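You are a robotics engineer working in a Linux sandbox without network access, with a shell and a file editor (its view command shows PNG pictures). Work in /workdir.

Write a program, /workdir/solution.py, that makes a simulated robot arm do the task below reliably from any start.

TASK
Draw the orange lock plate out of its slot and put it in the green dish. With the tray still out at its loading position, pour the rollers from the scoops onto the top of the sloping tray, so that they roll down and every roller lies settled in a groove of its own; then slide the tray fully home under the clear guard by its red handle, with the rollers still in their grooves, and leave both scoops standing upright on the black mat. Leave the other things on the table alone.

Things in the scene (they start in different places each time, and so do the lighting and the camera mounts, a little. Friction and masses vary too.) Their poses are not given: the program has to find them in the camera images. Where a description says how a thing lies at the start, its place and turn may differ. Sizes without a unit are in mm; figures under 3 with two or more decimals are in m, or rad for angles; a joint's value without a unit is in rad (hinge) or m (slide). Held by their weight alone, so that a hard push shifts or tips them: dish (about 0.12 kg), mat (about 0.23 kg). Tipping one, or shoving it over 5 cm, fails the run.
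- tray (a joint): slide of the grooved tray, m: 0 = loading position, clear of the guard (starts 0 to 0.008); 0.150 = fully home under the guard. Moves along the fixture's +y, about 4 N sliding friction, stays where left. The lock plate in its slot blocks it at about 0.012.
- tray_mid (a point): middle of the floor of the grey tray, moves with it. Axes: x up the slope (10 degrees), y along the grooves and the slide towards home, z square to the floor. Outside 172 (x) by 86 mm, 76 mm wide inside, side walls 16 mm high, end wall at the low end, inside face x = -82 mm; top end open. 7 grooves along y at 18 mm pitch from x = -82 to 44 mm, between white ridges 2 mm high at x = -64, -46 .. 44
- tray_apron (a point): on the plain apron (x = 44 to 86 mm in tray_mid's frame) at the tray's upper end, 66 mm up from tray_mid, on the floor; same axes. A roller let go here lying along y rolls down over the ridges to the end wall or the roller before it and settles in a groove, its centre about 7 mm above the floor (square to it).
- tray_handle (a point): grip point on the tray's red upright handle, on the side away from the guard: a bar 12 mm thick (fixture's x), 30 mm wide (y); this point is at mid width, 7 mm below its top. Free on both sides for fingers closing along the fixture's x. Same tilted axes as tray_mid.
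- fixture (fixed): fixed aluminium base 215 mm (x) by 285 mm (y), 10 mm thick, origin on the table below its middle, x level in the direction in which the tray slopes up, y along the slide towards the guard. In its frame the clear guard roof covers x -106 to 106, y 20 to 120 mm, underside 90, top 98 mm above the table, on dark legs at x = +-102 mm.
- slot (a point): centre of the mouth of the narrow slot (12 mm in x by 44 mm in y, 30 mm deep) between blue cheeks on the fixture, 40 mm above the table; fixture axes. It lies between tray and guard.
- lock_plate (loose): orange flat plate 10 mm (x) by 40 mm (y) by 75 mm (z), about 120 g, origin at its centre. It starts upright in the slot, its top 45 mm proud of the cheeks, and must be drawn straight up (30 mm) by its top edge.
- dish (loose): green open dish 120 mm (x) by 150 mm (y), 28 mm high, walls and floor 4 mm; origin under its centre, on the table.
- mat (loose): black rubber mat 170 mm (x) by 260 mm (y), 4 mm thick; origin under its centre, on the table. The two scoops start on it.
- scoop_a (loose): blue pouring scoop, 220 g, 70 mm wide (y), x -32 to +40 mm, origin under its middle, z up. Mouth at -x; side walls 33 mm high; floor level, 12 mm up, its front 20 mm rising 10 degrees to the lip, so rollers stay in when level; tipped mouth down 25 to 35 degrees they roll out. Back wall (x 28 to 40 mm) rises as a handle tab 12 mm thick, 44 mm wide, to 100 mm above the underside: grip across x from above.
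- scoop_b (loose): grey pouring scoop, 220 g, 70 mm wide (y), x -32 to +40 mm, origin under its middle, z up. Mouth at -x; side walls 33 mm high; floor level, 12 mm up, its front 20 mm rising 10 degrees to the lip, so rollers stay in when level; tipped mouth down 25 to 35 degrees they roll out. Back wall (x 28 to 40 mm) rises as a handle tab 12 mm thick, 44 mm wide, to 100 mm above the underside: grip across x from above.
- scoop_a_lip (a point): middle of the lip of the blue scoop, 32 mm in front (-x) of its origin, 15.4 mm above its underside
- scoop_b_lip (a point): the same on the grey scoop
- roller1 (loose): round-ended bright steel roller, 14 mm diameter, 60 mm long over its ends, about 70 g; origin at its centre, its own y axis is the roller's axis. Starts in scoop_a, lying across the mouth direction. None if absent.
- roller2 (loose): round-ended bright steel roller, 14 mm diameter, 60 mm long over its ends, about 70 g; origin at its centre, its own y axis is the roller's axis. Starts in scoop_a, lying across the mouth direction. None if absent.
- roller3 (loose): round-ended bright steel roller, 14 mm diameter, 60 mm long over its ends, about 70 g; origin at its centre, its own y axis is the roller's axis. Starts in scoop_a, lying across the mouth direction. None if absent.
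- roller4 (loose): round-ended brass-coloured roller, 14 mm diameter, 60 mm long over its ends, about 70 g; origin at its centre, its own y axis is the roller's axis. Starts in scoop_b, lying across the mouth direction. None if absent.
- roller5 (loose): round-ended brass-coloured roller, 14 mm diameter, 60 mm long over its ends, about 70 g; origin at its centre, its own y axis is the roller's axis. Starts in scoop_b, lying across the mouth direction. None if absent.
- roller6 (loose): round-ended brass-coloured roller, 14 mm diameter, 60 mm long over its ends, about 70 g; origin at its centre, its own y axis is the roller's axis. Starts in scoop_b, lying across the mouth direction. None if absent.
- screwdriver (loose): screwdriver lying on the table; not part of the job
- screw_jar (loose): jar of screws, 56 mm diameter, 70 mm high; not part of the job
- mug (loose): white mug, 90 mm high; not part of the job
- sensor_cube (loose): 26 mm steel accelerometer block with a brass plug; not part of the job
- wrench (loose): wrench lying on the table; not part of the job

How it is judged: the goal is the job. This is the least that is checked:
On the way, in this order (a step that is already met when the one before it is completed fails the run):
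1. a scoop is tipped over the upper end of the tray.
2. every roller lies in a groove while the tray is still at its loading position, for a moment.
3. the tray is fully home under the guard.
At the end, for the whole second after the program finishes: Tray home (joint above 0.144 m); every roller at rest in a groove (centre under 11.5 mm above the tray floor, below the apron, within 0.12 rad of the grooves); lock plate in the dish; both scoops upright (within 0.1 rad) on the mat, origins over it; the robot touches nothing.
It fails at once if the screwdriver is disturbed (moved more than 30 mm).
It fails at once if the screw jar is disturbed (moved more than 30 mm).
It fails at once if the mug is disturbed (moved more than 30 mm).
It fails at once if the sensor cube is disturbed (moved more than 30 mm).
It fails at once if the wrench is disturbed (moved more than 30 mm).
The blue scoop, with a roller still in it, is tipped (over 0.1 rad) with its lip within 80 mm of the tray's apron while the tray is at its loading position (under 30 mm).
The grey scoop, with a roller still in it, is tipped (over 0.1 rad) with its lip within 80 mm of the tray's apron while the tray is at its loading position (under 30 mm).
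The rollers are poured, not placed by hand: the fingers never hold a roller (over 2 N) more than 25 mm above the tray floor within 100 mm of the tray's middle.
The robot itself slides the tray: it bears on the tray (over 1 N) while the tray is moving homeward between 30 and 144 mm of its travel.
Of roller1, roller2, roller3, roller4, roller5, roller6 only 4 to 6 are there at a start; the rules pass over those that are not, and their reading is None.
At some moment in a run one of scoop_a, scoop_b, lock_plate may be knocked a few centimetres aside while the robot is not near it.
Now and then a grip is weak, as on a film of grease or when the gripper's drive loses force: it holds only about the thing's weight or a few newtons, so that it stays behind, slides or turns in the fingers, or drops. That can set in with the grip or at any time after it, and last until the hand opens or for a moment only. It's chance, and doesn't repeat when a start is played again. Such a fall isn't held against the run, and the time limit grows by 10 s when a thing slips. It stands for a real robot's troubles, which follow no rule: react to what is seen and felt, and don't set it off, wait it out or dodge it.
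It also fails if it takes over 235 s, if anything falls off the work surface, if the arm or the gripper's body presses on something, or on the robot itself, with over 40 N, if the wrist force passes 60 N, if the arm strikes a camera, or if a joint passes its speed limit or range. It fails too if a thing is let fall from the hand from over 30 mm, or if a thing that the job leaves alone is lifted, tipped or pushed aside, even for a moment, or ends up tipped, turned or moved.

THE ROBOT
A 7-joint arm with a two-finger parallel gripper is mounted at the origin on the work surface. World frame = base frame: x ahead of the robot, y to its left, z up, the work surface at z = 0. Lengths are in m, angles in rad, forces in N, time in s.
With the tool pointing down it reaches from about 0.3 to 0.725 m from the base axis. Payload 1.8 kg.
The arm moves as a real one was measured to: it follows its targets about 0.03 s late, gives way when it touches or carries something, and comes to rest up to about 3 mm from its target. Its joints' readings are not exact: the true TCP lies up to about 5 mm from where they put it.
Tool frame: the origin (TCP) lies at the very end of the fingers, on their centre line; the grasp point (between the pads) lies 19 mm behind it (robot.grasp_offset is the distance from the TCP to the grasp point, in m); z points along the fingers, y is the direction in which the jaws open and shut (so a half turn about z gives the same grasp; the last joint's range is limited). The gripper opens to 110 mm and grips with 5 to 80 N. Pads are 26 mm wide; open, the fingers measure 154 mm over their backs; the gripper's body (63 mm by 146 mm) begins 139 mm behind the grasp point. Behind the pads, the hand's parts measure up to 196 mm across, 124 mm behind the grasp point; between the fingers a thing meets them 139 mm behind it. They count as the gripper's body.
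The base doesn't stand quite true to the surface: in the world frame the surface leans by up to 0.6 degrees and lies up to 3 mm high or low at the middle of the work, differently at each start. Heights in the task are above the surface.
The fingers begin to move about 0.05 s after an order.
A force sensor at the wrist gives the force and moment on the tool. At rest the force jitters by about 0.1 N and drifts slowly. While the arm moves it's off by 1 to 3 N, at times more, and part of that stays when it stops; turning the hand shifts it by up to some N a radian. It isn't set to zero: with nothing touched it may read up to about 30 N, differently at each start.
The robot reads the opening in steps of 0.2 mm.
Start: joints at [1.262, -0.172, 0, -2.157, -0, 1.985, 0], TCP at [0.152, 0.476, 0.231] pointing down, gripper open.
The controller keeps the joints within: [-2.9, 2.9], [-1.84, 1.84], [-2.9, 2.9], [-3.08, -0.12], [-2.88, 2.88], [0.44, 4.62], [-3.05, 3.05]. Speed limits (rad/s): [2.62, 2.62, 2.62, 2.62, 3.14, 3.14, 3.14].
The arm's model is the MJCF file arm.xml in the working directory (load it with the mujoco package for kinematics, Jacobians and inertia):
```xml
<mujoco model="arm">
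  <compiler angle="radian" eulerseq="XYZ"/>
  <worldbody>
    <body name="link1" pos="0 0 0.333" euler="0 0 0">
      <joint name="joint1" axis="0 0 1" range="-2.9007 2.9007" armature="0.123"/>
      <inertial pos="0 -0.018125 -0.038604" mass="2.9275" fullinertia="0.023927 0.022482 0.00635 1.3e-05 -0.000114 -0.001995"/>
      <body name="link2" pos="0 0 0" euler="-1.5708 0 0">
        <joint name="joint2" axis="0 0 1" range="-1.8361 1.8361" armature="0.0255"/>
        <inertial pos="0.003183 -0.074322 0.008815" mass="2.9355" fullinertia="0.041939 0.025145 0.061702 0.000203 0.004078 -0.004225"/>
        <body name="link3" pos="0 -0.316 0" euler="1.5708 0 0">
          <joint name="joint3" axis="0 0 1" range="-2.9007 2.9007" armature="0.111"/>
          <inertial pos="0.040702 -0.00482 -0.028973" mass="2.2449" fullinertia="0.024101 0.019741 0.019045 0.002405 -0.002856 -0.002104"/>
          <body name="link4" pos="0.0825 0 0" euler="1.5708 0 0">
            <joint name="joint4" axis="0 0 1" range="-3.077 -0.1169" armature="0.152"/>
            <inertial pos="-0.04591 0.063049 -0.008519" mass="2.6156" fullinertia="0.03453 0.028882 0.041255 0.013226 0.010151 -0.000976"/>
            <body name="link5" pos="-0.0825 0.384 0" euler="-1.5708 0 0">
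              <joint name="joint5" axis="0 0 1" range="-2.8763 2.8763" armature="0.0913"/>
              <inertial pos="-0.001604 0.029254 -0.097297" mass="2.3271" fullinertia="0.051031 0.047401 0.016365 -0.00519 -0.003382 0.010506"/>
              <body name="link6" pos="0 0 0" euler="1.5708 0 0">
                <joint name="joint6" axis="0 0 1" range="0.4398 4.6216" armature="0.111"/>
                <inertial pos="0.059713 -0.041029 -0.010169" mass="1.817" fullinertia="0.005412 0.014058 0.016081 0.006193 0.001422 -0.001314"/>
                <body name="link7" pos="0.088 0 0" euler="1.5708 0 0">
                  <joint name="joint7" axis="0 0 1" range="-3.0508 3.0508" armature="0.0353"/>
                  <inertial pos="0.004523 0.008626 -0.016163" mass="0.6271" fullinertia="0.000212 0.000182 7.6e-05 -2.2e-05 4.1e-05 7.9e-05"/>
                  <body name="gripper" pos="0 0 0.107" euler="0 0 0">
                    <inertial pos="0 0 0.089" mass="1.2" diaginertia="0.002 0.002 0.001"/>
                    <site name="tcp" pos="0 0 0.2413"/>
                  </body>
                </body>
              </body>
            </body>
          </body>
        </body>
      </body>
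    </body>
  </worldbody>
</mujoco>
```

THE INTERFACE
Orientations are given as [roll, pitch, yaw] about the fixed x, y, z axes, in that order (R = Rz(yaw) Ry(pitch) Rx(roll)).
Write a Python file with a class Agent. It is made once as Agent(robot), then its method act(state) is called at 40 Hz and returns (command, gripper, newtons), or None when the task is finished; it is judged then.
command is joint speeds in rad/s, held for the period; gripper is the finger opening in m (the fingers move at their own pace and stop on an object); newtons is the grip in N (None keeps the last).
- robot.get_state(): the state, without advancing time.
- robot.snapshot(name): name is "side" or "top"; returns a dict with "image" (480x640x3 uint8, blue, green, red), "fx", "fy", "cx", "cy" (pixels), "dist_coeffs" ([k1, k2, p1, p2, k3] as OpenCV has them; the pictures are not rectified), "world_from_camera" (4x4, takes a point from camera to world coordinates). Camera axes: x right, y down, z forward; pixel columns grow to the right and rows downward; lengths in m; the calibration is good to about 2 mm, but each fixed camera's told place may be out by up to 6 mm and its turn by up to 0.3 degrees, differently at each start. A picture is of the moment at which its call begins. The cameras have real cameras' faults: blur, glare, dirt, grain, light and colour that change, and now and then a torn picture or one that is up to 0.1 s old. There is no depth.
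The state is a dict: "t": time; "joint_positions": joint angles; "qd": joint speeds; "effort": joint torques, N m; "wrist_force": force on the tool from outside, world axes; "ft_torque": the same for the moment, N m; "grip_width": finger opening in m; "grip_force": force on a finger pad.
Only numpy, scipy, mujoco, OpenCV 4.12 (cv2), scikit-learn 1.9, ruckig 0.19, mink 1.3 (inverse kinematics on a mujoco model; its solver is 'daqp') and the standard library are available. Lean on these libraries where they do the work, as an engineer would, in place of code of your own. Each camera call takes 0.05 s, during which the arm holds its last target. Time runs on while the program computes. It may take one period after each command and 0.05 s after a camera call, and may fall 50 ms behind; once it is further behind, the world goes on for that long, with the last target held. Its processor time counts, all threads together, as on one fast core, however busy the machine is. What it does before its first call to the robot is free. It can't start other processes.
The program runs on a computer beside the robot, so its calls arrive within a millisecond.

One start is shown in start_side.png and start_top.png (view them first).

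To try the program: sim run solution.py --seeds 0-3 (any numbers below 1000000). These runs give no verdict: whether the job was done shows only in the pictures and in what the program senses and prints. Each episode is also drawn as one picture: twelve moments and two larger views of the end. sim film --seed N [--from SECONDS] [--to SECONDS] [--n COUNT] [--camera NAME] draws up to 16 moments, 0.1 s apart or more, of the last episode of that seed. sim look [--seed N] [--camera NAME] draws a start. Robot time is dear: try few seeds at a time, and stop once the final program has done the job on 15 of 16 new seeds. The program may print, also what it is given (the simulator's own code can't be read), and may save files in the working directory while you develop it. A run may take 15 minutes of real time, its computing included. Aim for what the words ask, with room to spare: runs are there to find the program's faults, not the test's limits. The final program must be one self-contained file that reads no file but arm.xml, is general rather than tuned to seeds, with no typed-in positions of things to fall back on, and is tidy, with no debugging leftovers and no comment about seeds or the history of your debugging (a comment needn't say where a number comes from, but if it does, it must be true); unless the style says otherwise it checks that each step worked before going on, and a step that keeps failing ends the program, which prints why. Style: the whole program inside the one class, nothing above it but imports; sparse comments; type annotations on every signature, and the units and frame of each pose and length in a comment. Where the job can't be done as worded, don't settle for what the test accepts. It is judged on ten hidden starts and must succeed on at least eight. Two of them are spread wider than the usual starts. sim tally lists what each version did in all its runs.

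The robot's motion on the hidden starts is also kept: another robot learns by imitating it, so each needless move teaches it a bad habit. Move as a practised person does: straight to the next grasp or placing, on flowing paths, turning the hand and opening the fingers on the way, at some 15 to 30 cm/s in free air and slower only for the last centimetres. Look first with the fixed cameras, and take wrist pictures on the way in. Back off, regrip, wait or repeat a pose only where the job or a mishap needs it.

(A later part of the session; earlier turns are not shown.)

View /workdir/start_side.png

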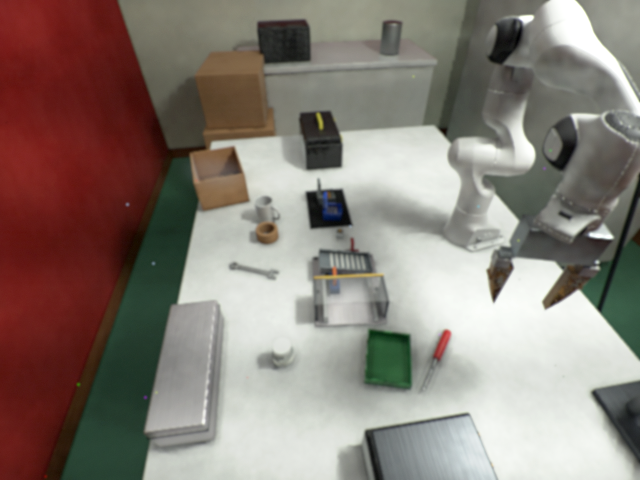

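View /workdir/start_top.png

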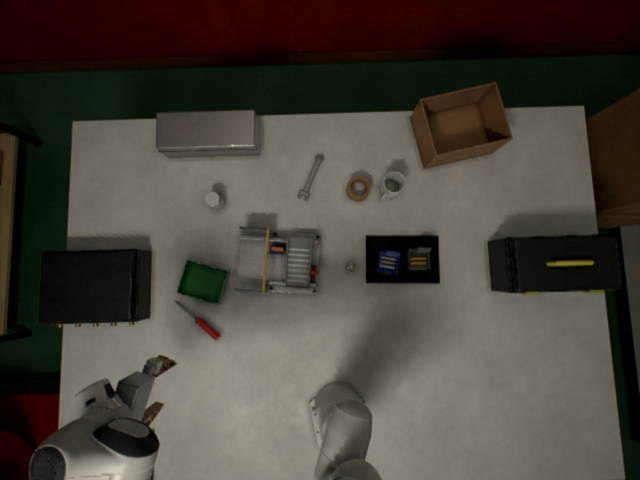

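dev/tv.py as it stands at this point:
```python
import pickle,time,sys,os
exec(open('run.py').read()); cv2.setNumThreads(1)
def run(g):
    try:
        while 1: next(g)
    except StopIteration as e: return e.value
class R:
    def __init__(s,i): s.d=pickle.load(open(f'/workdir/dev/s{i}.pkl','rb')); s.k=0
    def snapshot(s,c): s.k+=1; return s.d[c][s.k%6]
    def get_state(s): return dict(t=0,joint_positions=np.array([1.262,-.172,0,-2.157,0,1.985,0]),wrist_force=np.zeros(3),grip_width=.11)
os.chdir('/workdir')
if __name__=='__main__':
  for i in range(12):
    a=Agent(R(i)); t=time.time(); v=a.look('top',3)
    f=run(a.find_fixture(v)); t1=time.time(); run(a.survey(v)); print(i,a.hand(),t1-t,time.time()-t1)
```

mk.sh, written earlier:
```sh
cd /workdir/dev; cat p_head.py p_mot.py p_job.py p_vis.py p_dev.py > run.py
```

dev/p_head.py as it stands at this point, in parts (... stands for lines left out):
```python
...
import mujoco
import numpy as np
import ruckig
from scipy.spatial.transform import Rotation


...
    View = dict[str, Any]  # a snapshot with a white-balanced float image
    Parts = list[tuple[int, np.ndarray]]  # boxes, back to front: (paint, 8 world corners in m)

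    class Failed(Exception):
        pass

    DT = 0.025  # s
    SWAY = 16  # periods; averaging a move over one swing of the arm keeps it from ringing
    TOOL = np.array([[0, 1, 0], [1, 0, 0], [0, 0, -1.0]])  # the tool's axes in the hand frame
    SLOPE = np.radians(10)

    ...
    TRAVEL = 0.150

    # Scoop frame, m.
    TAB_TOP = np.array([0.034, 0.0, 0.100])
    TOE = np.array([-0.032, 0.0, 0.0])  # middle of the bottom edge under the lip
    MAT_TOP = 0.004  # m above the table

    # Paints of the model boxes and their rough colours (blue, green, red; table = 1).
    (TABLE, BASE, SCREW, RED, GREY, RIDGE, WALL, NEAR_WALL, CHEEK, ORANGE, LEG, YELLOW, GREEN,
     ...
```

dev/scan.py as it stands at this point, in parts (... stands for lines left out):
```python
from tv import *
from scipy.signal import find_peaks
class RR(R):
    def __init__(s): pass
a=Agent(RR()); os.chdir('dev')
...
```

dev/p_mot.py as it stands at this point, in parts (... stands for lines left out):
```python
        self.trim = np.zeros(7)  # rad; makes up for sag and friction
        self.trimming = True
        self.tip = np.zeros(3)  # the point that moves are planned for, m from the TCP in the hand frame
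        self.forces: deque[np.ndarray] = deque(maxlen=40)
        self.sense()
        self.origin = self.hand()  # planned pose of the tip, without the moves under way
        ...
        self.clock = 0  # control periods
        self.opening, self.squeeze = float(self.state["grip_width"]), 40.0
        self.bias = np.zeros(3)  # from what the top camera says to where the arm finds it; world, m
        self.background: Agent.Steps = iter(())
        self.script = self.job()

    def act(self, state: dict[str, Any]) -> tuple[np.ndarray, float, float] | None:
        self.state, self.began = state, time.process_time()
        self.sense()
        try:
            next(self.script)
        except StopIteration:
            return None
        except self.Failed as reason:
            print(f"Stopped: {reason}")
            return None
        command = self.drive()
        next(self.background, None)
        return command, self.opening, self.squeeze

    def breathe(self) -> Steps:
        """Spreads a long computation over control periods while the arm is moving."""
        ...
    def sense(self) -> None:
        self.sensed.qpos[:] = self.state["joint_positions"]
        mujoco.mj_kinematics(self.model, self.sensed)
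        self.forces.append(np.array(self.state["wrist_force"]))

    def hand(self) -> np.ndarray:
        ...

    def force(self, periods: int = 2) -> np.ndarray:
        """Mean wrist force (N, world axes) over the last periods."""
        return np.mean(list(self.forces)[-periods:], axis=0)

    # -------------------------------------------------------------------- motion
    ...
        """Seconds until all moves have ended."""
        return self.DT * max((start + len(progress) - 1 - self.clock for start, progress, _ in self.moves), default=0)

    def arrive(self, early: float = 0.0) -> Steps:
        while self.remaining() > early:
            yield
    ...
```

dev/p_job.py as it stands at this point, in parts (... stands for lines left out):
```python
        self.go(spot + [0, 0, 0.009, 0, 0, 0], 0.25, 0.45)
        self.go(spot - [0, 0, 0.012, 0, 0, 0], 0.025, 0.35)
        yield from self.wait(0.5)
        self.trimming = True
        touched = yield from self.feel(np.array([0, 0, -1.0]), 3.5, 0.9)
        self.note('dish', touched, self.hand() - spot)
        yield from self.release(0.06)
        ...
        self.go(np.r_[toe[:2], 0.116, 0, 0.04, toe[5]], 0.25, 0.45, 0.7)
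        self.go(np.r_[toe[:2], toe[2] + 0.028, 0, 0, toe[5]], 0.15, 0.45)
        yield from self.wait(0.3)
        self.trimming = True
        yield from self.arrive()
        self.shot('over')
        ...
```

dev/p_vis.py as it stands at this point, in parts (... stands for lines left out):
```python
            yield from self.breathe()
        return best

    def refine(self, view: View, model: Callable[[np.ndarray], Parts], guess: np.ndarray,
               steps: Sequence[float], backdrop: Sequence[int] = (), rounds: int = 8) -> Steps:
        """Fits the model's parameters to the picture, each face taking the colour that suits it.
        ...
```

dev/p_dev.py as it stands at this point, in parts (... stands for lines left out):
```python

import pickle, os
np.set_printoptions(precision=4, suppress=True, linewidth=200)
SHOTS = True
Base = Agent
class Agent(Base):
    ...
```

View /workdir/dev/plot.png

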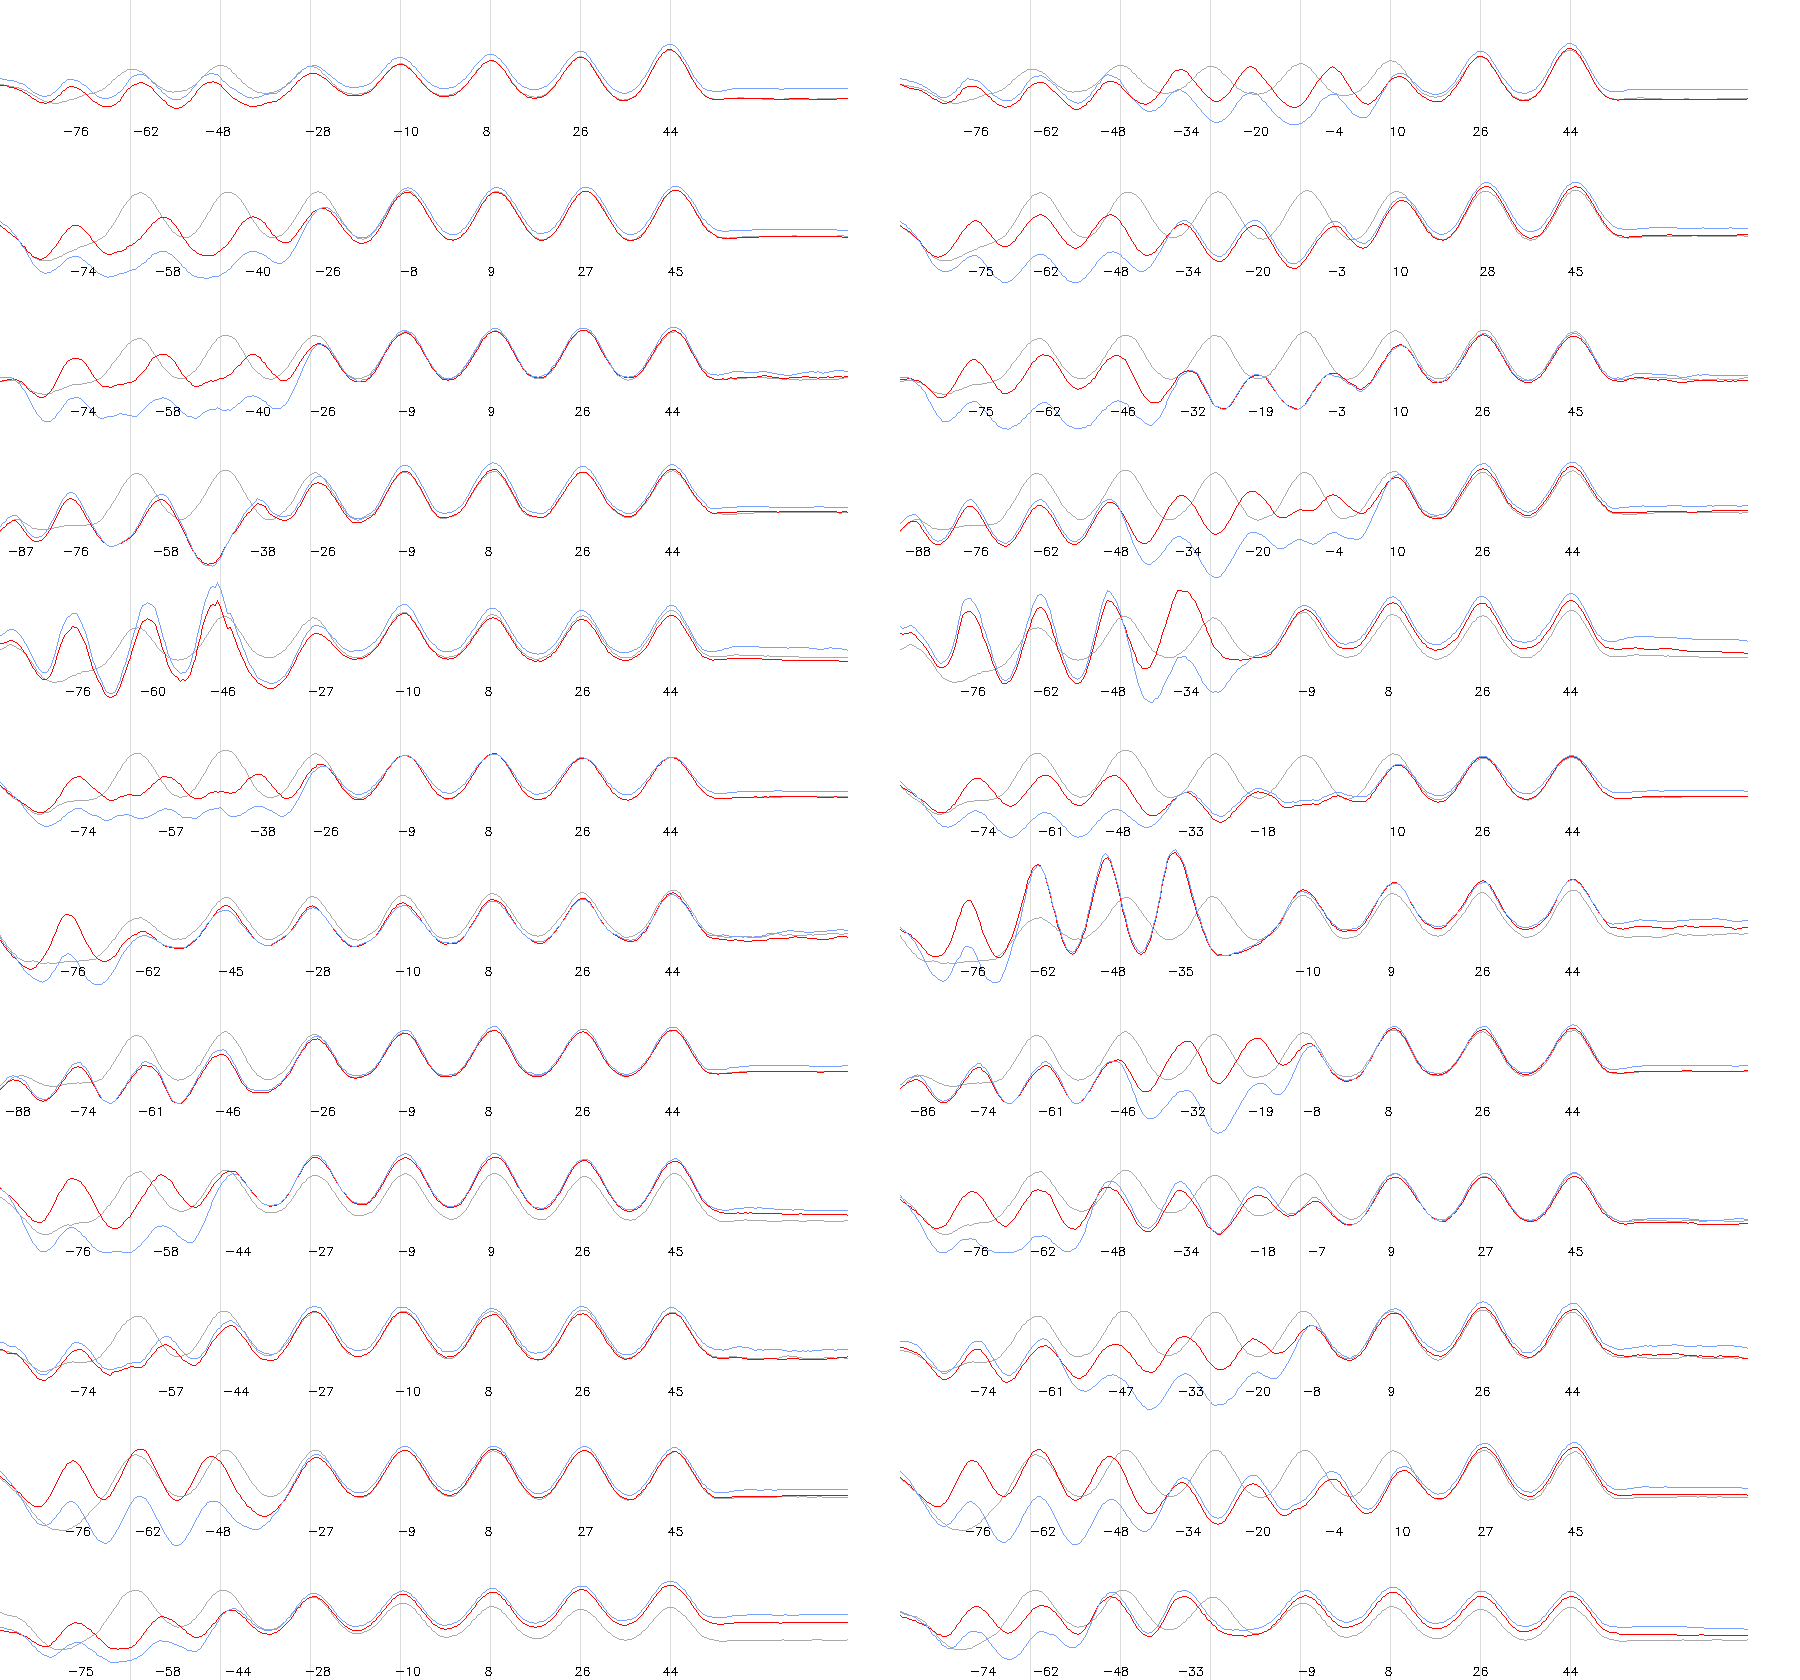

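```bash
cd /workdir/dev; python - <<'E'
import re
h=open('p_head.py').read()
h=h.replace("from scipy.spatial","from scipy.signal import find_peaks\nfrom scipy.spatial")
h=h.replace('''    class Failed(Exception):
        pass
''','''    class Failed(Exception):
        """The job cannot go on."""

    class Mishap(Exception):
        """The step went wrong and can be tried again."""
''')
h=h.replace("    MAT_TOP = 0.004  # m above the table\n","""    HOLD = np.array([0.034, 0.0, 0.060])  # where the TCP goes on the tab

    MAT_TOP = 0.004  # m above the table
    CARRY = 0.116  # world z (m) of a carried thing's underside: above tabs, guard and mug
    RIDGES = np.arange(-0.064, 0.045, 0.018)  # tray x, m
    DOWN = np.array([0.0, 0.0, -1.0])
""").replace("    TAB_TOP = np.array([0.034, 0.0, 0.100])\n","")
open('p_head.py','w').write(h)

s=open('p_mot.py').read()
s=s.replace("""        self.background: Agent.Steps = iter(())
""","""        self.unloaded = self.force(1)
        self.held = 0.0  # m; width of the thing in the fingers
        self.bumped = -1000  # period of the last bump
        self.dropped = False
        self.scoops: dict[int, np.ndarray | None] = {}  # world [x, y (m), yaw (rad)]; None if not known
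        self.loads: dict[int, int] = {}  # rollers in each scoop
        self.background: Agent.Steps | None = None
""")
s=s.replace("""            next(self.script)
        except StopIteration:
            return None
        except self.Failed as reason:
            print(f"Stopped: {reason}")
            return None
        command = self.drive()
        next(self.background, None)
""","""            next(self.script)
            command = self.drive()
            if self.background and next(self.background, "ended"):
                self.background = None
        except StopIteration:
            return None
        except self.Failed as reason:
            print(f"Stopped: {reason}.")
            return None
""")
s=s.replace("        self.forces.append(np.array(self.state[\"wrist_force\"]))","        self.loading.append(np.r_[self.state[\"wrist_force\"], self.state[\"ft_torque\"]])")
s=s.replace("self.forces: deque[np.ndarray] = deque(maxlen=40)","self.loading: deque[np.ndarray] = deque(maxlen=20)  # wrist force (N) and moment (N m), world axes")
s=s.replace("np.mean(list(self.forces)[-periods:], axis=0)","np.mean(list(self.loading)[-periods:], axis=0)[:3]")
a=s.index("    def arrive"); 
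s=s[:a]+'''    def tick(self) -> Steps:
        """Lets one period pass, watching for a lost grip and for bumps."""
        yield
        if self.state["grip_width"] < self.held - 0.004:
            self.held, self.dropped = 0.0, True
            raise self.Mishap("it slipped out of the fingers")
        if np.linalg.norm(self.force() - self.unloaded) > 25 and self.clock > self.bumped + 40:
            self.bumped = self.clock
            self.origin, self.moves, self.trimming = self.hand(), [], False
            raise self.Mishap("the hand bumped into something")

    def arrive(self, early: float = 0.0) -> Steps:
        """Waits until `early` s before the moves end."""
        while self.remaining() > early:
            yield from self.tick()

    def thought_through(self) -> Steps:
        while self.background:
            yield from self.tick()

    def halt(self) -> None:
        self.origin, self.moves = self.target(), []

    def set_tip(self, tip: np.ndarray) -> None:
        """Plans further moves for another point (m from the TCP, hand frame); call at rest."""
        self.origin, self.tip = self.at(self.origin, tip - self.tip), np.array(tip, float)

    def corrected(self, pose: np.ndarray) -> np.ndarray:
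        """A pose seen by the top camera, as the arm must be told it."""
        return pose + np.r_[self.bias, 0, 0, 0]

    @staticmethod
    def raised(pose: np.ndarray, z: float) -> np.ndarray:
        """The pose at world height z (m)."""
        return np.r_[pose[:2], z, pose[3:]]

    def feel(self, direction: np.ndarray, newtons: float, early: float) -> Steps:
        """Runs the moves; True if, in their last `early` s, something resists along a world direction."""
        yield from self.arrive(early)
        rest = self.force(3)
        while self.moves:
            yield from self.tick()
            if (rest - self.force(1)) @ direction > newtons:
                self.halt()
                self.trimming = False
                return True
        return False

    def lower(self, pose: np.ndarray, above: float, below: float, newtons: float) -> Steps:
        """Comes down until the tip touches, slowly from `above` to `below` the pose (m); True if it did."""
        creep = 0.025
        if self.goal()[2] > pose[2] + above + 0.005:
            self.go(self.raised(pose, pose[2] + above), 0.2, 0.45)
        self.go(self.raised(pose, pose[2] - below), creep, 0.35)
        return (yield from self.feel(self.DOWN, newtons, (above + below) / creep + 0.15))

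    def grip(self, width: float, newtons: float) -> Steps:
        """Closes on a thing `width` m thick, giving way along the jaws."""
        jaws, rest = self.rotation(self.origin)[:, 0], self.force(3)
        self.opening, self.squeeze, self.trimming = 0.0, newtons, False
        steady = 0
        for _ in range(60):
            yield
            push = (self.force(1) - rest) @ jaws
            self.origin[:3] += jaws * np.clip(0.004 * (push - np.clip(push, -1, 1)), -0.04, 0.04) * self.DT
            steady = steady + 1 if self.state["grip_force"] > 0.3 and abs(push) < 2 else 0
            if steady >= 5 or self.state["grip_width"] < 0.002:
                break
        self.note('grip', self.state["grip_width"], self.state["grip_force"], self.force(1) - rest)
        if not width - 0.006 < self.state["grip_width"] < width + 0.004:
            raise self.Mishap("the fingers missed it")
        self.check_grip()
        self.held, self.trimming = self.state["grip_width"], True

    def check_grip(self) -> None:
        if self.state["grip_force"] < 0.3 * self.squeeze:
            raise self.Mishap("the grip is weak")

    def take(self, grasp: np.ndarray, width: float, newtons: float, clearance: float) -> Steps:
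        """Comes in from `clearance` m above a TCP pose and grips a thing `width` m thick."""
        self.go(self.at(grasp, [0, 0, clearance]), 0.3, 0.45)
        self.go(grasp, 0.15, 0.45)
        self.opening = width + 0.038
        if (yield from self.feel(self.DOWN, 9, 0.9)):
            raise self.Mishap("a finger landed on something")
        yield from self.grip(width, newtons)

    def release(self, gap: float = 0.038) -> Steps:
        """Opens the fingers by `gap` m."""
        width = self.state["grip_width"]
        self.held, self.opening = 0.0, min(width + gap, 0.11)
        for _ in range(40):
            yield
            if self.state["grip_width"] > min(width + 0.012, self.opening - 0.002):
                break
        self.trimming = True
        if not self.moves:
            self.set_tip(np.zeros(3))

    def stand_aside(self, y: float) -> Steps:
        """Takes the hand to world y (m), out of the top camera's way, and returns a picture."""
        self.go(np.array([0.42, y, 0.2, 0, 0, 0]), 0.3, 0.4)
        yield from self.arrive()
        return self.look("top", 3)
'''
s=s.replace("        self.trimming = True\n        self.tip","        self.trimming = True\n        self.tip")
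open('p_mot.py','w').write(s)

s=open('p_vis.py').read()
a=s.index("    def refine"); 
s=s[:a]+'''    def coverage(self, view: View, labels: np.ndarray, fine: int) -> tuple[np.ndarray, np.ndarray]:
        """The labels that occur, and how much of each camera pixel each of them covers."""
        height, width = labels.shape[0] // fine, labels.shape[1] // fine
        used = np.flatnonzero(np.bincount(labels.ravel()))
        index = np.zeros(256, int)
        index[used] = range(len(used))
        pixel = np.arange(height * fine)[:, None] // fine * width + np.arange(width * fine) // fine
        counts = np.bincount((pixel * len(used) + index[labels]).ravel(), minlength=height * width * len(used))
        cover = np.float32(counts.reshape(height, width, -1)) / fine ** 2
        return used, cv2.GaussianBlur(cover, (0, 0), view["blur"]).reshape(cover.shape)

    @staticmethod
    def fit_colours(basis: np.ndarray, seen: np.ndarray) -> tuple[np.ndarray, np.ndarray, np.ndarray]:
        """Robust least squares per channel; returns colours, errors and weights."""
        weights = np.ones_like(seen)
        for _ in range(3):
            colours = np.stack([np.linalg.solve((basis.T * w) @ basis + 0.01 * np.eye(basis.shape[1]),
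                                                basis.T @ (w * y)) for w, y in zip(weights.T, seen.T)], 1)
            error = seen - basis @ colours
            weights = 1 / (1 + (error / 0.05) ** 2)
        return colours, error, weights

    def refine(self, view: View, model: Callable[[np.ndarray], Parts], guess: np.ndarray,
               steps: Sequence[float], backdrop: Sequence[int] = (), rounds: int = 12) -> Steps:
        """Fits the model's parameters to the picture, each face taking the colour that suits it.

        Returns the parameters and the share of the detail left by the backdrop that the model explains.
        """
        fine, scale = 5, 2.0
        guess = np.array(guess, float)
        window = self.window(view, self.corners([part for part in model(guess) if part[0] not in backdrop]), 6)
        seen = self.detail(view["image"][window] @ self.OPPONENT, scale)
        for _ in range(rounds):
            used, cover = self.coverage(view, self.draw(view, model(guess), window, fine), fine)
            near = cover[..., ~np.isin(used // 6, [self.TABLE, *backdrop])].sum(-1) > 0.02
            colours, error, weights = self.fit_colours(self.detail(cover, scale)[near], seen[near])
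            palette = np.zeros((256, 3))
            palette[used] = colours
            yield from self.breathe()
            slopes = []
            for step in np.diag(steps):
                plus, minus = (self.shade(self.draw(view, model(guess + s), window, fine), palette,
                                          fine, view["blur"]) for s in (step, -step))
                slopes.append(self.detail(plus - minus, scale)[near].ravel() / 2)
                yield from self.breathe()
            weighted = np.array(slopes) * weights.ravel()
            change = np.linalg.solve(weighted @ np.transpose(slopes) + 1e-4 * np.eye(len(steps)),
                                     weighted @ error.ravel())
            guess += np.clip(1.5 * change, -3, 3) * steps
            if np.abs(change).max() < 0.07:
                break
        left = seen[near]
        if backdrop:
            behind = [part for part in model(guess) if part[0] in backdrop]
            _, cover = self.coverage(view, self.draw(view, behind, window, fine), fine)
            left = self.fit_colours(self.detail(cover, scale)[near], left)[1]
        return guess, 1 - np.abs(error).sum() / max(np.abs(left).sum(), 1e-6)

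    def scan(self, view: View, pose: np.ndarray, xs: np.ndarray, ys: np.ndarray, z: float) -> np.ndarray:
        """Colours on a grid (m, in the frame of the pose), indexed [y, x]."""
        x, y = np.meshgrid(xs, ys)
        points = np.stack([x, y, np.full_like(x, z)], -1) @ self.rotation(pose).T + pose[:3]
        return cv2.remap(view["image"], np.float32(self.project(view, points)), None, cv2.INTER_CUBIC)

    def hidden(self, view: View, points: np.ndarray) -> bool:
        """Whether the arm, as it stands, is between the camera and any of the world points (m)."""
        body = self.sensed.body
        bracket = body("link5").xpos + body("link5").xmat.reshape(3, 3) @ [0, 0.06, -0.03]
        chain = [body("link4").xpos, bracket, body("link5").xpos, body("link7").xpos, body("gripper").xpos,
                 (body("gripper").xpos + self.sensed.site("tcp").xpos) / 2]
        camera = view["world_from_camera"][:3, 3]
        balls = np.concatenate([np.linspace(a, b, 6) for a, b in zip(chain, chain[1:])]) - camera
        rays = (points - camera) / np.linalg.norm(points - camera, axis=1, keepdims=True)
        return bool(np.linalg.norm(np.cross(balls[:, None], rays), axis=2).min() < 0.065)

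    def find_fixture(self, view: View) -> Steps:
        """The fixture's [world x, y (m), yaw (rad), tray slide (m)]."""
        for heading in np.radians([0, 120, -120]):
            _, rough = yield from self.search(self.halved(view), self.fixture_model, self.WORK_AREA + [0, 0, 0.05],
                                              heading + np.radians(range(-56, 57, 8)), 2)
            area = np.array([[-.01, -.01, .05], [.01, .01, .05]]) + [*rough[:2], 0]
            score, rough = yield from self.search(view, self.fixture_model, area,
                                                  rough[2] + np.radians(range(-9, 10, 3)), 3)
            fixture, fit = yield from self.refine(view, self.fixture_model, np.r_[rough, 0.004],
                                                  [.001, .001, .008, .001], (self.BASE, self.LEG))
            self.note('fixture', fixture, fit, score)
            if fit > 0.3:
                return fixture
        raise self.Failed("the fixture is not to be seen")

    def find_flat(self, view: View, model: Callable[[np.ndarray], Parts], name: str) -> Steps:
        """World [x, y (m), yaw (rad)] of the dish or the mat."""
        score, rough = yield from self.search(self.halved(view), model, self.WORK_AREA + [0, 0, 0.01],
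                                              np.radians(range(-90, 90, 10)), 6)
        if score < 0.4:
            raise self.Failed(f"the {name} is not to be seen")
        place, _ = yield from self.refine(view, model, rough, [.002, .002, .03], rounds=4)
        self.note('flat', place, score)
        return place

    def within(self, frame: np.ndarray, point: np.ndarray, half: Sequence[float]) -> bool:
        """Whether a world point (m) is over a rectangle (half sizes, m) around world [x, y, yaw]."""
        local = self.rotation(self.level(frame))[:2, :2].T @ (point[:2] - frame[:2])
        return bool(np.all(np.abs(local) < half))

    def scoop_pose(self, scoop: np.ndarray) -> np.ndarray:
        """Pose of a scoop standing at world [x, y (m), yaw (rad)]."""
        return self.level(scoop, self.MAT_TOP * self.within(self.mat, scoop, (0.105, 0.15)))

    def find_scoop(self, view: View, paint: int, anywhere: bool = False) -> Steps:
        """World [x, y (m), yaw (rad)] of an upright scoop, or None; it is sought where it was first."""
        mat = self.mat_model(self.mat)

        def model(scoop: np.ndarray) -> Agent.Parts:
            return self.scoop_model(self.scoop_pose(scoop), paint)

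        def fit(guess: np.ndarray) -> Agent.Steps:
            return self.refine(view, lambda scoop: mat + model(scoop), guess, [.001, .001, .025], (self.BLACK,))

        last, best = self.scoops.get(paint), (None, 0.33)
        if last is not None:
            found = yield from fit(last)
            self.note('refit', paint, found)
            if found[1] > 0.42 and np.linalg.norm(found[0][:2] - last[:2]) < 0.004:
                return found[0]
        free = np.ones(view["image"].shape[:2], bool)
        for other, place in self.scoops.items():
            if other != paint and place is not None:
                free &= ~self.outline(view, model(place), 1)
        on_mat = self.outline(view, mat, -2)
        black = np.percentile(view["image"][on_mat], 30, axis=0)
        body = self.COLOURS[paint]
        rollers = (.55, .45, .4) if paint == self.BLUE else (.3, .42, .5)
        colours = ({self.WALL: body, self.NEAR_WALL: body, self.TAB: body}
                   | {self.STRIPE + i: rollers if self.loads.get(paint, 1) else body for i in range(8)})
        grounds = [(on_mat & free, black, self.BLACK, self.corners(mat))]
        if anywhere:
            grounds.append((free & ~on_mat, np.ones(3), self.TABLE, self.WORK_AREA))
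        for heading in self.mat[2] + np.radians([0, 90, -90, 180]):
            for keep, fill, ground, area in grounds:
                alone = view | {"image": np.where(keep[..., None], view["image"], np.float32(fill))}
                score, rough = yield from self.search(
                    alone, model, area + [0, 0, 0.02], heading + np.radians(range(-40, 41, 10)), 8,
                    colours | {self.TABLE: self.COLOURS[ground]})
                found = yield from fit(rough)
                self.note('scoop', paint, found, score)
                if found[1] > 0.45:
                    return found[0]
                best = max(best, found, key=lambda item: item[1])
        return best[0]

    def count_load(self, view: View, paint: int) -> int:
        """Rollers in a scoop that is known to hold some."""
        xs = np.arange(-0.026, 0.030, 0.001)
        blue, _, red = np.median(self.scan(view, self.scoop_pose(self.scoops[paint]), xs,
                                           np.linspace(-0.018, 0.018, 9), 0.021), axis=0).T
        metal = red - (0.3 if paint == self.BLUE else 1.0) * blue
        metal -= metal[:4].min()
        peaks, _ = find_peaks(np.r_[metal, 0], height=0.3 * metal.max(), distance=10)
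        return int(np.clip(len(peaks), 1, 3))

    def find_plate(self, view: View) -> tuple[np.ndarray, np.ndarray] | None:
        """Pose of the middle of the plate's underside, and its size (m) along that pose's axes."""
        def orange(image: np.ndarray, least: float) -> np.ndarray:
            blue, green, red = cv2.split(cv2.GaussianBlur(image, (0, 0), 0.6))
            return (red - green > least * (red + 0.1)) & (np.abs(green - blue - 0.27 * (red - blue)) < 0.2 * (red - blue))

        base = self.level(self.fixture)
        in_slot = self.boxes(self.at(base, self.PLATE_TOP), [(self.ORANGE, -5, 5, -20, 20, -45, 0)])
        clutter = orange(self.first_view["image"], 0.1) & ~self.outline(view, in_slot, 3)
        mask = np.zeros(clutter.shape, bool)
        mask[self.window(view, self.WORK_AREA, 25)] = True
        mask &= orange(view["image"], 0.2) & (cv2.dilate(np.uint8(clutter), np.ones((3, 3))) == 0)
        _, labels, stats, middles = cv2.connectedComponentsWithStats(np.uint8(mask))
        best = 0.4, None
        for blob in np.argsort(-stats[1:, cv2.CC_STAT_AREA])[:3] + 1:
            pixels = labels == blob
            if pixels.sum() < 12 or self.hidden(view, self.unproject(view, middles[blob], 0.02)[None]):
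                continue
            ground = next((z for z, offset, half in ((0.098, [0, 0.07, 0], (0.106, 0.05)),
                                                     (0.010, self.PLATE_TOP, (0.008, 0.012)),
                                                     (0.048, self.TRAY_MID, (0.086, 0.043)),
                                                     (0.010, [0, 0, 0], (0.107, 0.142)))
                           if self.within(self.at(base, offset)[[0, 1, 5]],
                                          self.unproject(view, middles[blob], max(z, 0.06)), half)), 0.0)
            for size in np.array([(10, 40, 75), (10, 75, 40), (40, 75, 10)]):
                middle = self.unproject(view, middles[blob], ground + size[2] / 2000)
                for yaw in np.arctan2(middle[1], middle[0]) + np.radians(range(-90, 90, 6)):
                    pose = self.level([*middle[:2], yaw], ground)
                    shape = self.outline(view, self.boxes(pose, [(self.ORANGE, -size[0] / 2, size[0] / 2,
                                                                  -size[1] / 2, size[1] / 2, 0, size[2])]), 0)
                    overlap = np.count_nonzero(shape & pixels) / np.count_nonzero(shape | pixels)
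                    if overlap > best[0]:
                        best = overlap, (pose, size / 1000)
        self.note('plate', best)
        return best[1]

    def plate_in_dish(self, view: View) -> bool:
        _, green, red = view["image"][self.outline(view, self.dish_model(self.dish), 3)].T
        count = np.count_nonzero(red - green > 0.15 * (red + 0.1))
        self.note('orange px', count)
        return count >= 10

    def find_slide(self, view: View) -> float:
        """The tray's slide (m), from where its red handle is."""
        slides = np.arange(-0.03, self.TRAVEL + 0.03, 0.001)
        _, green, red = self.scan(view, self.at(self.level(self.fixture), self.HANDLE_TOP),
                                  np.linspace(-0.003, 0.003, 3), slides, 0.0).mean(1).T
        return float(np.clip(slides[np.argmax(np.convolve(red - green, np.hanning(40), "same"))], 0, self.TRAVEL))

    def find_rollers(self, view: View) -> tuple[int, list[float], bool]:
        """Rollers in the tray: their number, tray x (m) of a row that is packed, and if one is on the apron.

        Ridges and rollers both show as bright lines; they are told apart by where they lie.
        """
        xs = np.arange(-0.083, 0.075, 0.0005)
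        line = np.median(self.scan(view, self.tray_pose(self.fixture), xs, np.linspace(-0.018, 0.018, 13), 0.008),
                         axis=0)[:, 2]
        contrast = np.ptp(line[(xs > 0.02) & (xs < 0.048)])
        peaks = xs[find_peaks(line, prominence=0.06 * contrast, distance=16)[0]]
        apron = line[(xs > 0.052) & (xs < 0.068)]
        top_ridge = np.abs(peaks - self.RIDGES[-1]).min(initial=1) < 0.003
        self.note('peaks', peaks * 1000, contrast, np.ptp(apron) / contrast)
        peaks = peaks[peaks < 0.047]
        past_ridge = (peaks - self.RIDGES[0] + 0.0025) % 0.018 - 0.0025
        roller = past_ridge > 0.004
        close = np.diff(peaks) < 0.0155
        row: list[float] = []
        for i in np.flatnonzero(close[:-1] & close[1:] & roller[:-2] & ~roller[1:-1]):
            roller[i:i + 3] = True
            row = row or list(peaks[i:i + 3])
        return int(roller.sum()), row, not top_ridge
'''
open('p_vis.py','w').write(s)
E
cat > p_job.py <<'E'

    # ----------------------------------------------------------------------- job

    def job(self) -> Steps:
        self.first_view = self.look("top", 3)
        self.fixture = yield from self.find_fixture(self.first_view)
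        self.background = self.survey(self.first_view)
        yield from self.attempt("Lock plate", self.move_plate)
        yield from self.thought_through()
        self.rollers = sum(self.loads.values())
        for paint in sorted(self.loads, key=lambda p: self.distances[p]):
            yield from self.attempt("Scoop", lambda again: self.empty_scoop(paint, again))
        yield from self.attempt("Rollers", self.settle_rollers)
        yield from self.attempt("Tray", self.slide_tray)
        yield from self.check_result()

    def attempt(self, name: str, step: Callable[[bool], Steps]) -> Steps:
        """Runs a step, telling it whether an earlier try went wrong."""
        for tries in range(5):
            try:
                if tries:
                    self.halt()
                    yield from self.release(max(0.05 - self.state["grip_width"], 0.012))
                    self.go(self.raised(self.goal(), max(self.goal()[2], 0.15)), 0.2)
                return (yield from step(tries > 0))
            except self.Mishap as trouble:
                reason = f"{name}: {trouble}"
                print(f"{reason}.")
        raise self.Failed(f"{reason}, and trying again does not help")

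    def survey(self, view: View) -> Steps:
        self.dish = yield from self.find_flat(view, self.dish_model, "dish")
        self.mat = yield from self.find_flat(view, self.mat_model, "mat")
        self.distances = {}  # from each scoop to the fixture, m
        for paint in (self.BLUE, self.GREY):
            self.scoops[paint] = yield from self.find_scoop(view, paint)
            if self.scoops[paint] is None:
                raise self.Failed("a scoop is not to be seen on the mat")
            self.loads[paint] = self.count_load(view, paint)
            self.distances[paint] = np.linalg.norm(self.scoops[paint][:2] - self.fixture[:2])
        self.note('loads', self.loads)

    def glance_at_scoops(self) -> None:
        """Starts a check, in the background, that the full scoops are still where they were."""
        def update(paints: list[int]) -> Agent.Steps:
            for paint in paints:
                self.scoops[paint] = yield from self.find_scoop(view, paint)

        if any(self.loads.values()):
            view = self.look("top")
            self.background = update([
                paint for paint, place in self.scoops.items() if self.loads[paint] and place is not None
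                and not self.hidden(view, self.corners(self.scoop_model(self.scoop_pose(place), paint)))])

    def move_plate(self, again: bool) -> Steps:
        """Stands the plate in the dish, taking it from the slot or from wherever it has got to."""
        slot = self.at(self.level(self.fixture), self.PLATE_TOP - [0, 0.002, 0.075])
        plate, size = slot, np.array([0.010, 0.040, 0.075])
        in_slot = not again or np.linalg.norm((self.goal() - slot)[:2]) < 0.012 and self.lifted < 0.06
        if not in_slot:
            view = yield from self.stand_aside(self.fixture[1] - 0.35)
            found = self.find_plate(view)
            if found is None:
                raise self.Mishap("it is not to be seen")
            if self.within(self.dish, found[0], (0.054, 0.069)):
                return
            in_slot = np.linalg.norm((found[0] - slot)[:3]) < 0.012
            if not in_slot:
                plate, size = found
        depth = max(size[2] - 0.030, 0.002)  # of the underside below the TCP
        grasp = self.corrected(self.at(plate, [0, 0, depth]))
        self.lifted = 0.0
        if depth > 0.02:
            yield from self.take(grasp, size[0], 40, 0.09)
        else:
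            self.opening = size[0] + 0.03
            self.go(self.raised(grasp, 0.15), 0.3, 0.45)
            if (yield from self.lower(grasp, 0.02, 0.008, 4)):
                self.go(self.at(self.hand(), [0, 0, 0.002]), 0.03)
                yield from self.arrive()
            yield from self.grip(size[0], 40)
        if in_slot:
            jaws = self.rotation(grasp)[:, 0]
            self.bias += jaws * ((self.hand() - grasp)[:3] @ jaws)
            self.note('bias', self.bias)
        height = max(self.CARRY, plate[2] + 0.03) + depth
        self.go(self.raised(self.goal(), height), 0.2)
        while self.background or self.remaining() > 0.42:
            self.lifted = self.hand()[2] - grasp[2]
            yield from self.tick()
        spot = self.corrected(self.level([*self.dish[:2], grasp[5]], 0.004 + depth))
        self.go(self.raised(spot, height), 0.3, 0.4)
        touched = yield from self.lower(spot, 0.010, 0.012, 3.5)
        self.note('dish', touched, self.hand() - spot)
        self.opening = size[0] + 0.038
        self.held = 0.0
        self.glance_at_scoops()
        yield from self.release()
        self.go(self.raised(self.goal(), 0.15))
        if not touched:
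            raise self.Mishap("it did not touch down in the dish")

    def empty_scoop(self, paint: int, again: bool) -> Steps:
        """Pours the scoop if it is still full, and stands it on the mat."""
        yield from self.thought_through()
        if again or self.scoops[paint] is None:
            view = yield from self.stand_aside(self.fixture[1] + 0.22)
            self.scoops[paint] = yield from self.find_scoop(view, paint, anywhere=True)
            if self.scoops[paint] is None:
                raise self.Mishap("it is not to be seen standing upright")
            if not self.loads[paint] and self.within(self.mat, self.scoops[paint], (0.065, 0.11)):
                return
        place = self.corrected(self.scoop_pose(self.scoops[paint]))
        yield from self.take(self.at(place, self.HOLD), 0.012, 60, 0.085)
        hold = self.rotation(place).T @ (self.hand() - place)[:3]
        self.set_tip(self.TOE - [self.HOLD[0], *hold[1:]])
        spot = self.free_spot(paint)
        self.scoops[paint] = None
        try:
            if self.loads[paint]:
                yield from self.pour()
                self.loads[paint] = 0
                self.glance_at_scoops()
        except self.Mishap:
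            if self.held:
                self.halt()
                yield from self.stand_scoop(paint, spot, 0.03)
            raise
        yield from self.stand_scoop(paint, spot, 0.0)

    def free_spot(self, paint: int) -> np.ndarray:
        """World [x, y (m), yaw (rad)] well inside the mat, near the scoop and clear of the other one."""
        spots = np.array([self.at(self.level(self.mat), [x, y, 0])[[0, 1, 5]]
                          for x in (-0.03, 0, 0.03) for y in np.linspace(-0.075, 0.075, 11)])
        cost = (np.linalg.norm(spots[:, :2] - self.scoops[paint][:2], axis=1)
                + np.linalg.norm(spots[:, :2] - self.mat[:2], axis=1) / 2)
        for other, place in self.scoops.items():
            if other != paint and place is not None:
                cost += 20 * np.maximum(0.115 - np.linalg.norm(spots[:, :2] - place[:2], axis=1), 0)
        return spots[np.argmin(cost)]

    def pour(self) -> Steps:
        """Rests the scoop's toe on the apron, between the tray's walls, and tips it slowly."""
        tray = self.corrected(self.tray_pose(self.fixture))
        toe = self.at(tray, [0.076, 0, 0])
        toe[4] = -0.05
        self.go(self.raised(self.goal(), self.CARRY) + [0, 0, 0, 0, 0.04, 0], 0.2)  # mouth a little up
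        self.go(np.r_[toe[:2], self.CARRY, 0, 0.04, toe[5]], 0.25, 0.45, 0.7)
        while self.remaining() > 0.45:
            yield from self.tick()
            self.check_grip()
        self.go(np.r_[toe[:2], toe[2] + 0.028, 0, 0, toe[5]], 0.15, 0.45)
        side, shifts = 0.0, [0.004, -0.004, 0.008]
        goal = toe
        while True:
            touched = yield from self.lower(goal, min(self.goal()[2] - toe[2], 0.028), 0.010, 3)
            self.note('apron', touched, self.rotation(tray).T @ (self.hand() - toe)[:3])
            if touched and self.hand()[2] < toe[2] + 0.010:
                break
            if not touched or not shifts or self.hand()[2] > toe[2] + 0.024:
                raise self.Mishap("it does not sit on the apron")
            if not side:
                # The moment about the tray's x, less that of the sideways force, tells which wall it is on.
                yield from self.tick()
                loading = np.array(self.loading)
                force, moment = (loading[-2:].mean(0) - loading[-12:-5].mean(0)).reshape(2, 3) @ self.rotation(tray)
                side = -np.copysign(1, moment[0] - 0.3 * force[1])
                self.note('wall', force, moment, side)
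            goal = self.at(toe, [0, side * shifts.pop(0), 0])
            self.trimming = True
            self.go(self.raised(self.goal(), self.hand()[2] + 0.004), 0.05)
            self.go(self.raised(goal, self.goal()[2]), 0.05, 0.3)
            yield from self.arrive(0.3)
        self.check_grip()
        self.trimming = True
        goal = self.raised(goal, self.hand()[2] + 0.001)
        for pitch, turn in ((-0.1, 0.15), (-0.25, 0.07), (-0.45, 0.35)):
            goal[4] = pitch
            self.go(goal, 0.03, 0.4, turn=turn)
        yield from self.arrive()

    def stand_scoop(self, paint: int, spot: np.ndarray, sag: float) -> Steps:
        """Puts the scoop down at world [x, y (m), yaw (rad)]; it may have slid `sag` m in the fingers."""
        toe = self.corrected(self.at(self.level(spot, self.MAT_TOP), self.TOE))
        self.trimming = True
        if np.linalg.norm((self.goal() - toe)[:2]) > 0.002:
            up = self.raised(self.goal(), self.CARRY + sag)
            up[4] *= 0.6
            self.go(up, 0.2, turn=0.5)
            self.go(self.raised(toe, self.CARRY + sag), 0.3, 0.45, 0.7 if self.loads[paint] else 1.5, 0.6)
        touched = yield from self.lower(toe, 0.007 + sag, 0.012, 4.5)
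        self.note('mat', touched, self.hand() - toe)
        height = self.hand()[2] - toe[2]
        yield from self.release()
        self.go(self.raised(self.goal(), max(0.145, self.goal()[2])))
        self.scoops[paint] = spot
        if not touched or height > 0.04:
            raise self.Mishap("it did not touch down on the mat")

    def handle_grasp(self) -> np.ndarray:
        """TCP pose on the handle, leaning back from the guard, which also lets the camera see the tray."""
        pose = self.at(self.level(self.fixture), self.HANDLE_TOP + [0, self.fixture[3], -0.022])
        pose[3] = 0.5
        return self.corrected(pose)

    def go_to_handle(self) -> Steps:
        self.go(self.at(self.handle_grasp(), [0, 0, 0.06]), 0.3, 0.4)
        self.go(self.handle_grasp(), 0.15, 0.45)
        yield from self.arrive(1.2)
        self.opening = 0.04
        yield from self.arrive()

    def settle_rollers(self, again: bool) -> Steps:
        """Nudges the rollers until each has a groove of its own; ends with the fingers around the handle."""
        grooves = np.array([self.at(self.tray_pose(self.fixture), [x, 0, 0])[:3] for x in (-0.075, 0, 0.06)])
        view, at_handle = self.look("top"), False
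        for strokes in range(5):
            if at_handle or self.hidden(view, grooves):
                yield from self.go_to_handle()
                view, at_handle = self.look("top"), True
            self.shot('check')
            count, row, on_apron = self.find_rollers(view)
            self.note('rollers', count, self.rollers, row, on_apron, self.hidden(view, grooves))
            if not (on_apron or row) or strokes == 4:
                break
            if at_handle:
                self.go(self.at(self.goal(), [0, 0, 0.06]), 0.2)
            yield from (self.clear_apron() if on_apron else self.spread(row))
            at_handle = True
        if not at_handle:
            yield from self.go_to_handle()

    def enter_tray(self, x: float) -> Steps:
        """Brings the closed fingertips to just above the rollers at tray x (m); returns the tray's pose."""
        tray = self.corrected(self.tray_pose(self.fixture))
        self.go(self.raised(self.at(tray, [x, 0, 0.09]), 0.135), 0.3, 0.45)
        self.go(self.at(tray, [x, 0, 0.023]), 0.2, 0.45)
        yield from self.arrive(1.1)
        self.opening, self.squeeze = 0.0, 20.0
        yield from self.arrive()
        return tray

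    def leave_tray(self) -> None:
        self.trimming = True
        self.go(self.raised(self.goal(), 0.125), 0.15, 0.25)

    def spread(self, row: list[float]) -> Steps:
        """Parts a row of touching rollers (tray x, m).

        The fingertips wedge in behind the third and push it, and all above it, uphill until it
        is felt to meet the next ridge; as they draw back each roller is caught by its own ridge.
        """
        groove = int(np.argmin(np.abs(self.RIDGES - 0.012 - row[0])))
        entry = self.RIDGES[groove] + 0.008
        beyond = 0.004 if self.rollers - groove >= 6 else 0.001  # six need a little more room than five
        tray = yield from self.enter_tray(entry)
        axes, rest = self.rotation(tray), self.force(4)
        self.trimming = False
        stop, pushing, met = entry + 0.016, False, False
        for tick in range(200):
            x, _, z = axes.T @ (self.hand() - tray)[:3]
            along, _, up = axes.T @ (self.force(1) - rest)
            press = up + max(-along, 0)
            pushing = pushing or press > 3.5 or z < 0.007
            if not met and along < -1.5 and x > entry + 0.005:
                stop, met = min(x + beyond, stop + 0.002), True
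            if x > stop:
                break
            depth = axes[:, 2] @ (self.origin - tray)[:3]
            rise = np.clip(0.008 * (press - 5.5), max(-0.025, 4 * (0.003 - depth)), 0.02)
            self.origin[:3] += axes @ [0.015 * pushing, 0, rise] * self.DT
            if tick % 3 == 0 and pushing: self.note('  sp', np.array([x * 1e3, z * 1e3, along, up]).round(1))
            yield from self.tick()
        self.note('spread', met, stop)
        self.origin[:3] -= axes[:, 0] * max(axes[:, 0] @ (self.origin - self.hand())[:3], 0)
        self.go(self.at(self.goal(), [-0.008, 0, 0.004]), 0.025)
        self.leave_tray()

    def clear_apron(self) -> Steps:
        """Pushes a roller that has stopped on the apron over the top ridge."""
        tray = yield from self.enter_tray(0.076)
        yield from self.lower(self.at(tray, [0.076, 0, 0]), 0.023, 0.008, 3)
        start = self.at(self.hand(), [0, 0, 0.004])
        self.go(start, 0.05)
        self.go(self.at(start, [-0.028, 0, 0]), 0.08, 0.2)
        self.leave_tray()

    def slide_tray(self, again: bool) -> Steps:
        if again:
            self.fixture[3] = 0.0
            self.go(self.at(self.handle_grasp(), [0, -0.03, 0.08]), 0.3, 0.4)
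            yield from self.arrive()
            self.fixture[3] = self.find_slide(self.look("top", 3))
            self.note('slide', self.fixture[3])
            yield from self.go_to_handle()
        yield from self.grip(0.012, 40)
        self.trimming = False
        start, way = self.goal(), self.TRAVEL - self.fixture[3]
        along = self.rotation(self.level(self.fixture))[:, 1]
        self.go(start + np.r_[along * max(way - 0.008, 0), 0, 0, 0], 0.15, accel=0.4)
        self.go(start + np.r_[along * (way + 0.02), 0, 0, 0], 0.025, 0.4)
        stopped = yield from self.feel(along, 6, 1.35)
        travelled = along @ (self.hand() - start)[:3]
        self.note('home', stopped, travelled, way)
        if not stopped or travelled < way - 0.008:
            raise self.Mishap("it was not felt to reach its stop")
        self.opening, self.held = 0.04, 0.0
        self.last_view = self.look("top")
        self.shot('home')
        yield from self.release(0.04 - self.state["grip_width"])
        self.go(self.at(self.goal(), [0, 0, 0.05]), 0.2)

    def check_result(self) -> Steps:
        """Withdraws the hand and puts right whatever has been knocked out of place."""
        if not self.plate_in_dish(self.last_view):
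            self.lifted = np.inf
            yield from self.attempt("Lock plate", lambda again: self.move_plate(True))
        self.go(self.at(self.level(self.fixture), [-0.03, 0.09, 0.18]), 0.3, 0.4)
        yield from self.arrive()
        view = self.look("top")
        self.shot('end')
        for paint in self.scoops:
            self.scoops[paint] = yield from self.find_scoop(view, paint)
            if self.scoops[paint] is None or not self.within(self.mat, self.scoops[paint], (0.075, 0.12)):
                yield from self.attempt("Scoop", lambda again: self.empty_scoop(paint, True))
                yield from self.arrive()
        print("Done.")
E
sed -i 's/^SHOTS = True/SHOTS = False/' p_dev.py
sh mk.sh; cat > tv2.py <<'E'
from tv import *
for i in range(12):
    a=Agent(R(i)); t=time.time(); v=a.look('top',3)
    a.fixture=run(a.find_fixture(v)); t1=time.time(); run(a.survey(v)); a.first_view=v; a.find_plate(v); print(i,round(t1-t,2),round(time.time()-t1,2), a.find_slide(v), a.plate_in_dish(v))
E
OMP_NUM_THREADS=1 python tv2.py | grep -v -e flat -e '^id'
```

```text
Traceback (most recent call last):
  File "/workdir/dev/tv2.py", line 3, in <module>
    a=Agent(R(i)); t=time.time(); v=a.look('top',3)
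  File "<string>", line 1030, in __init__
  File "<string>", line 90, in __init__
  File "<string>", line 128, in sense
KeyError: 'ft_torque'
```

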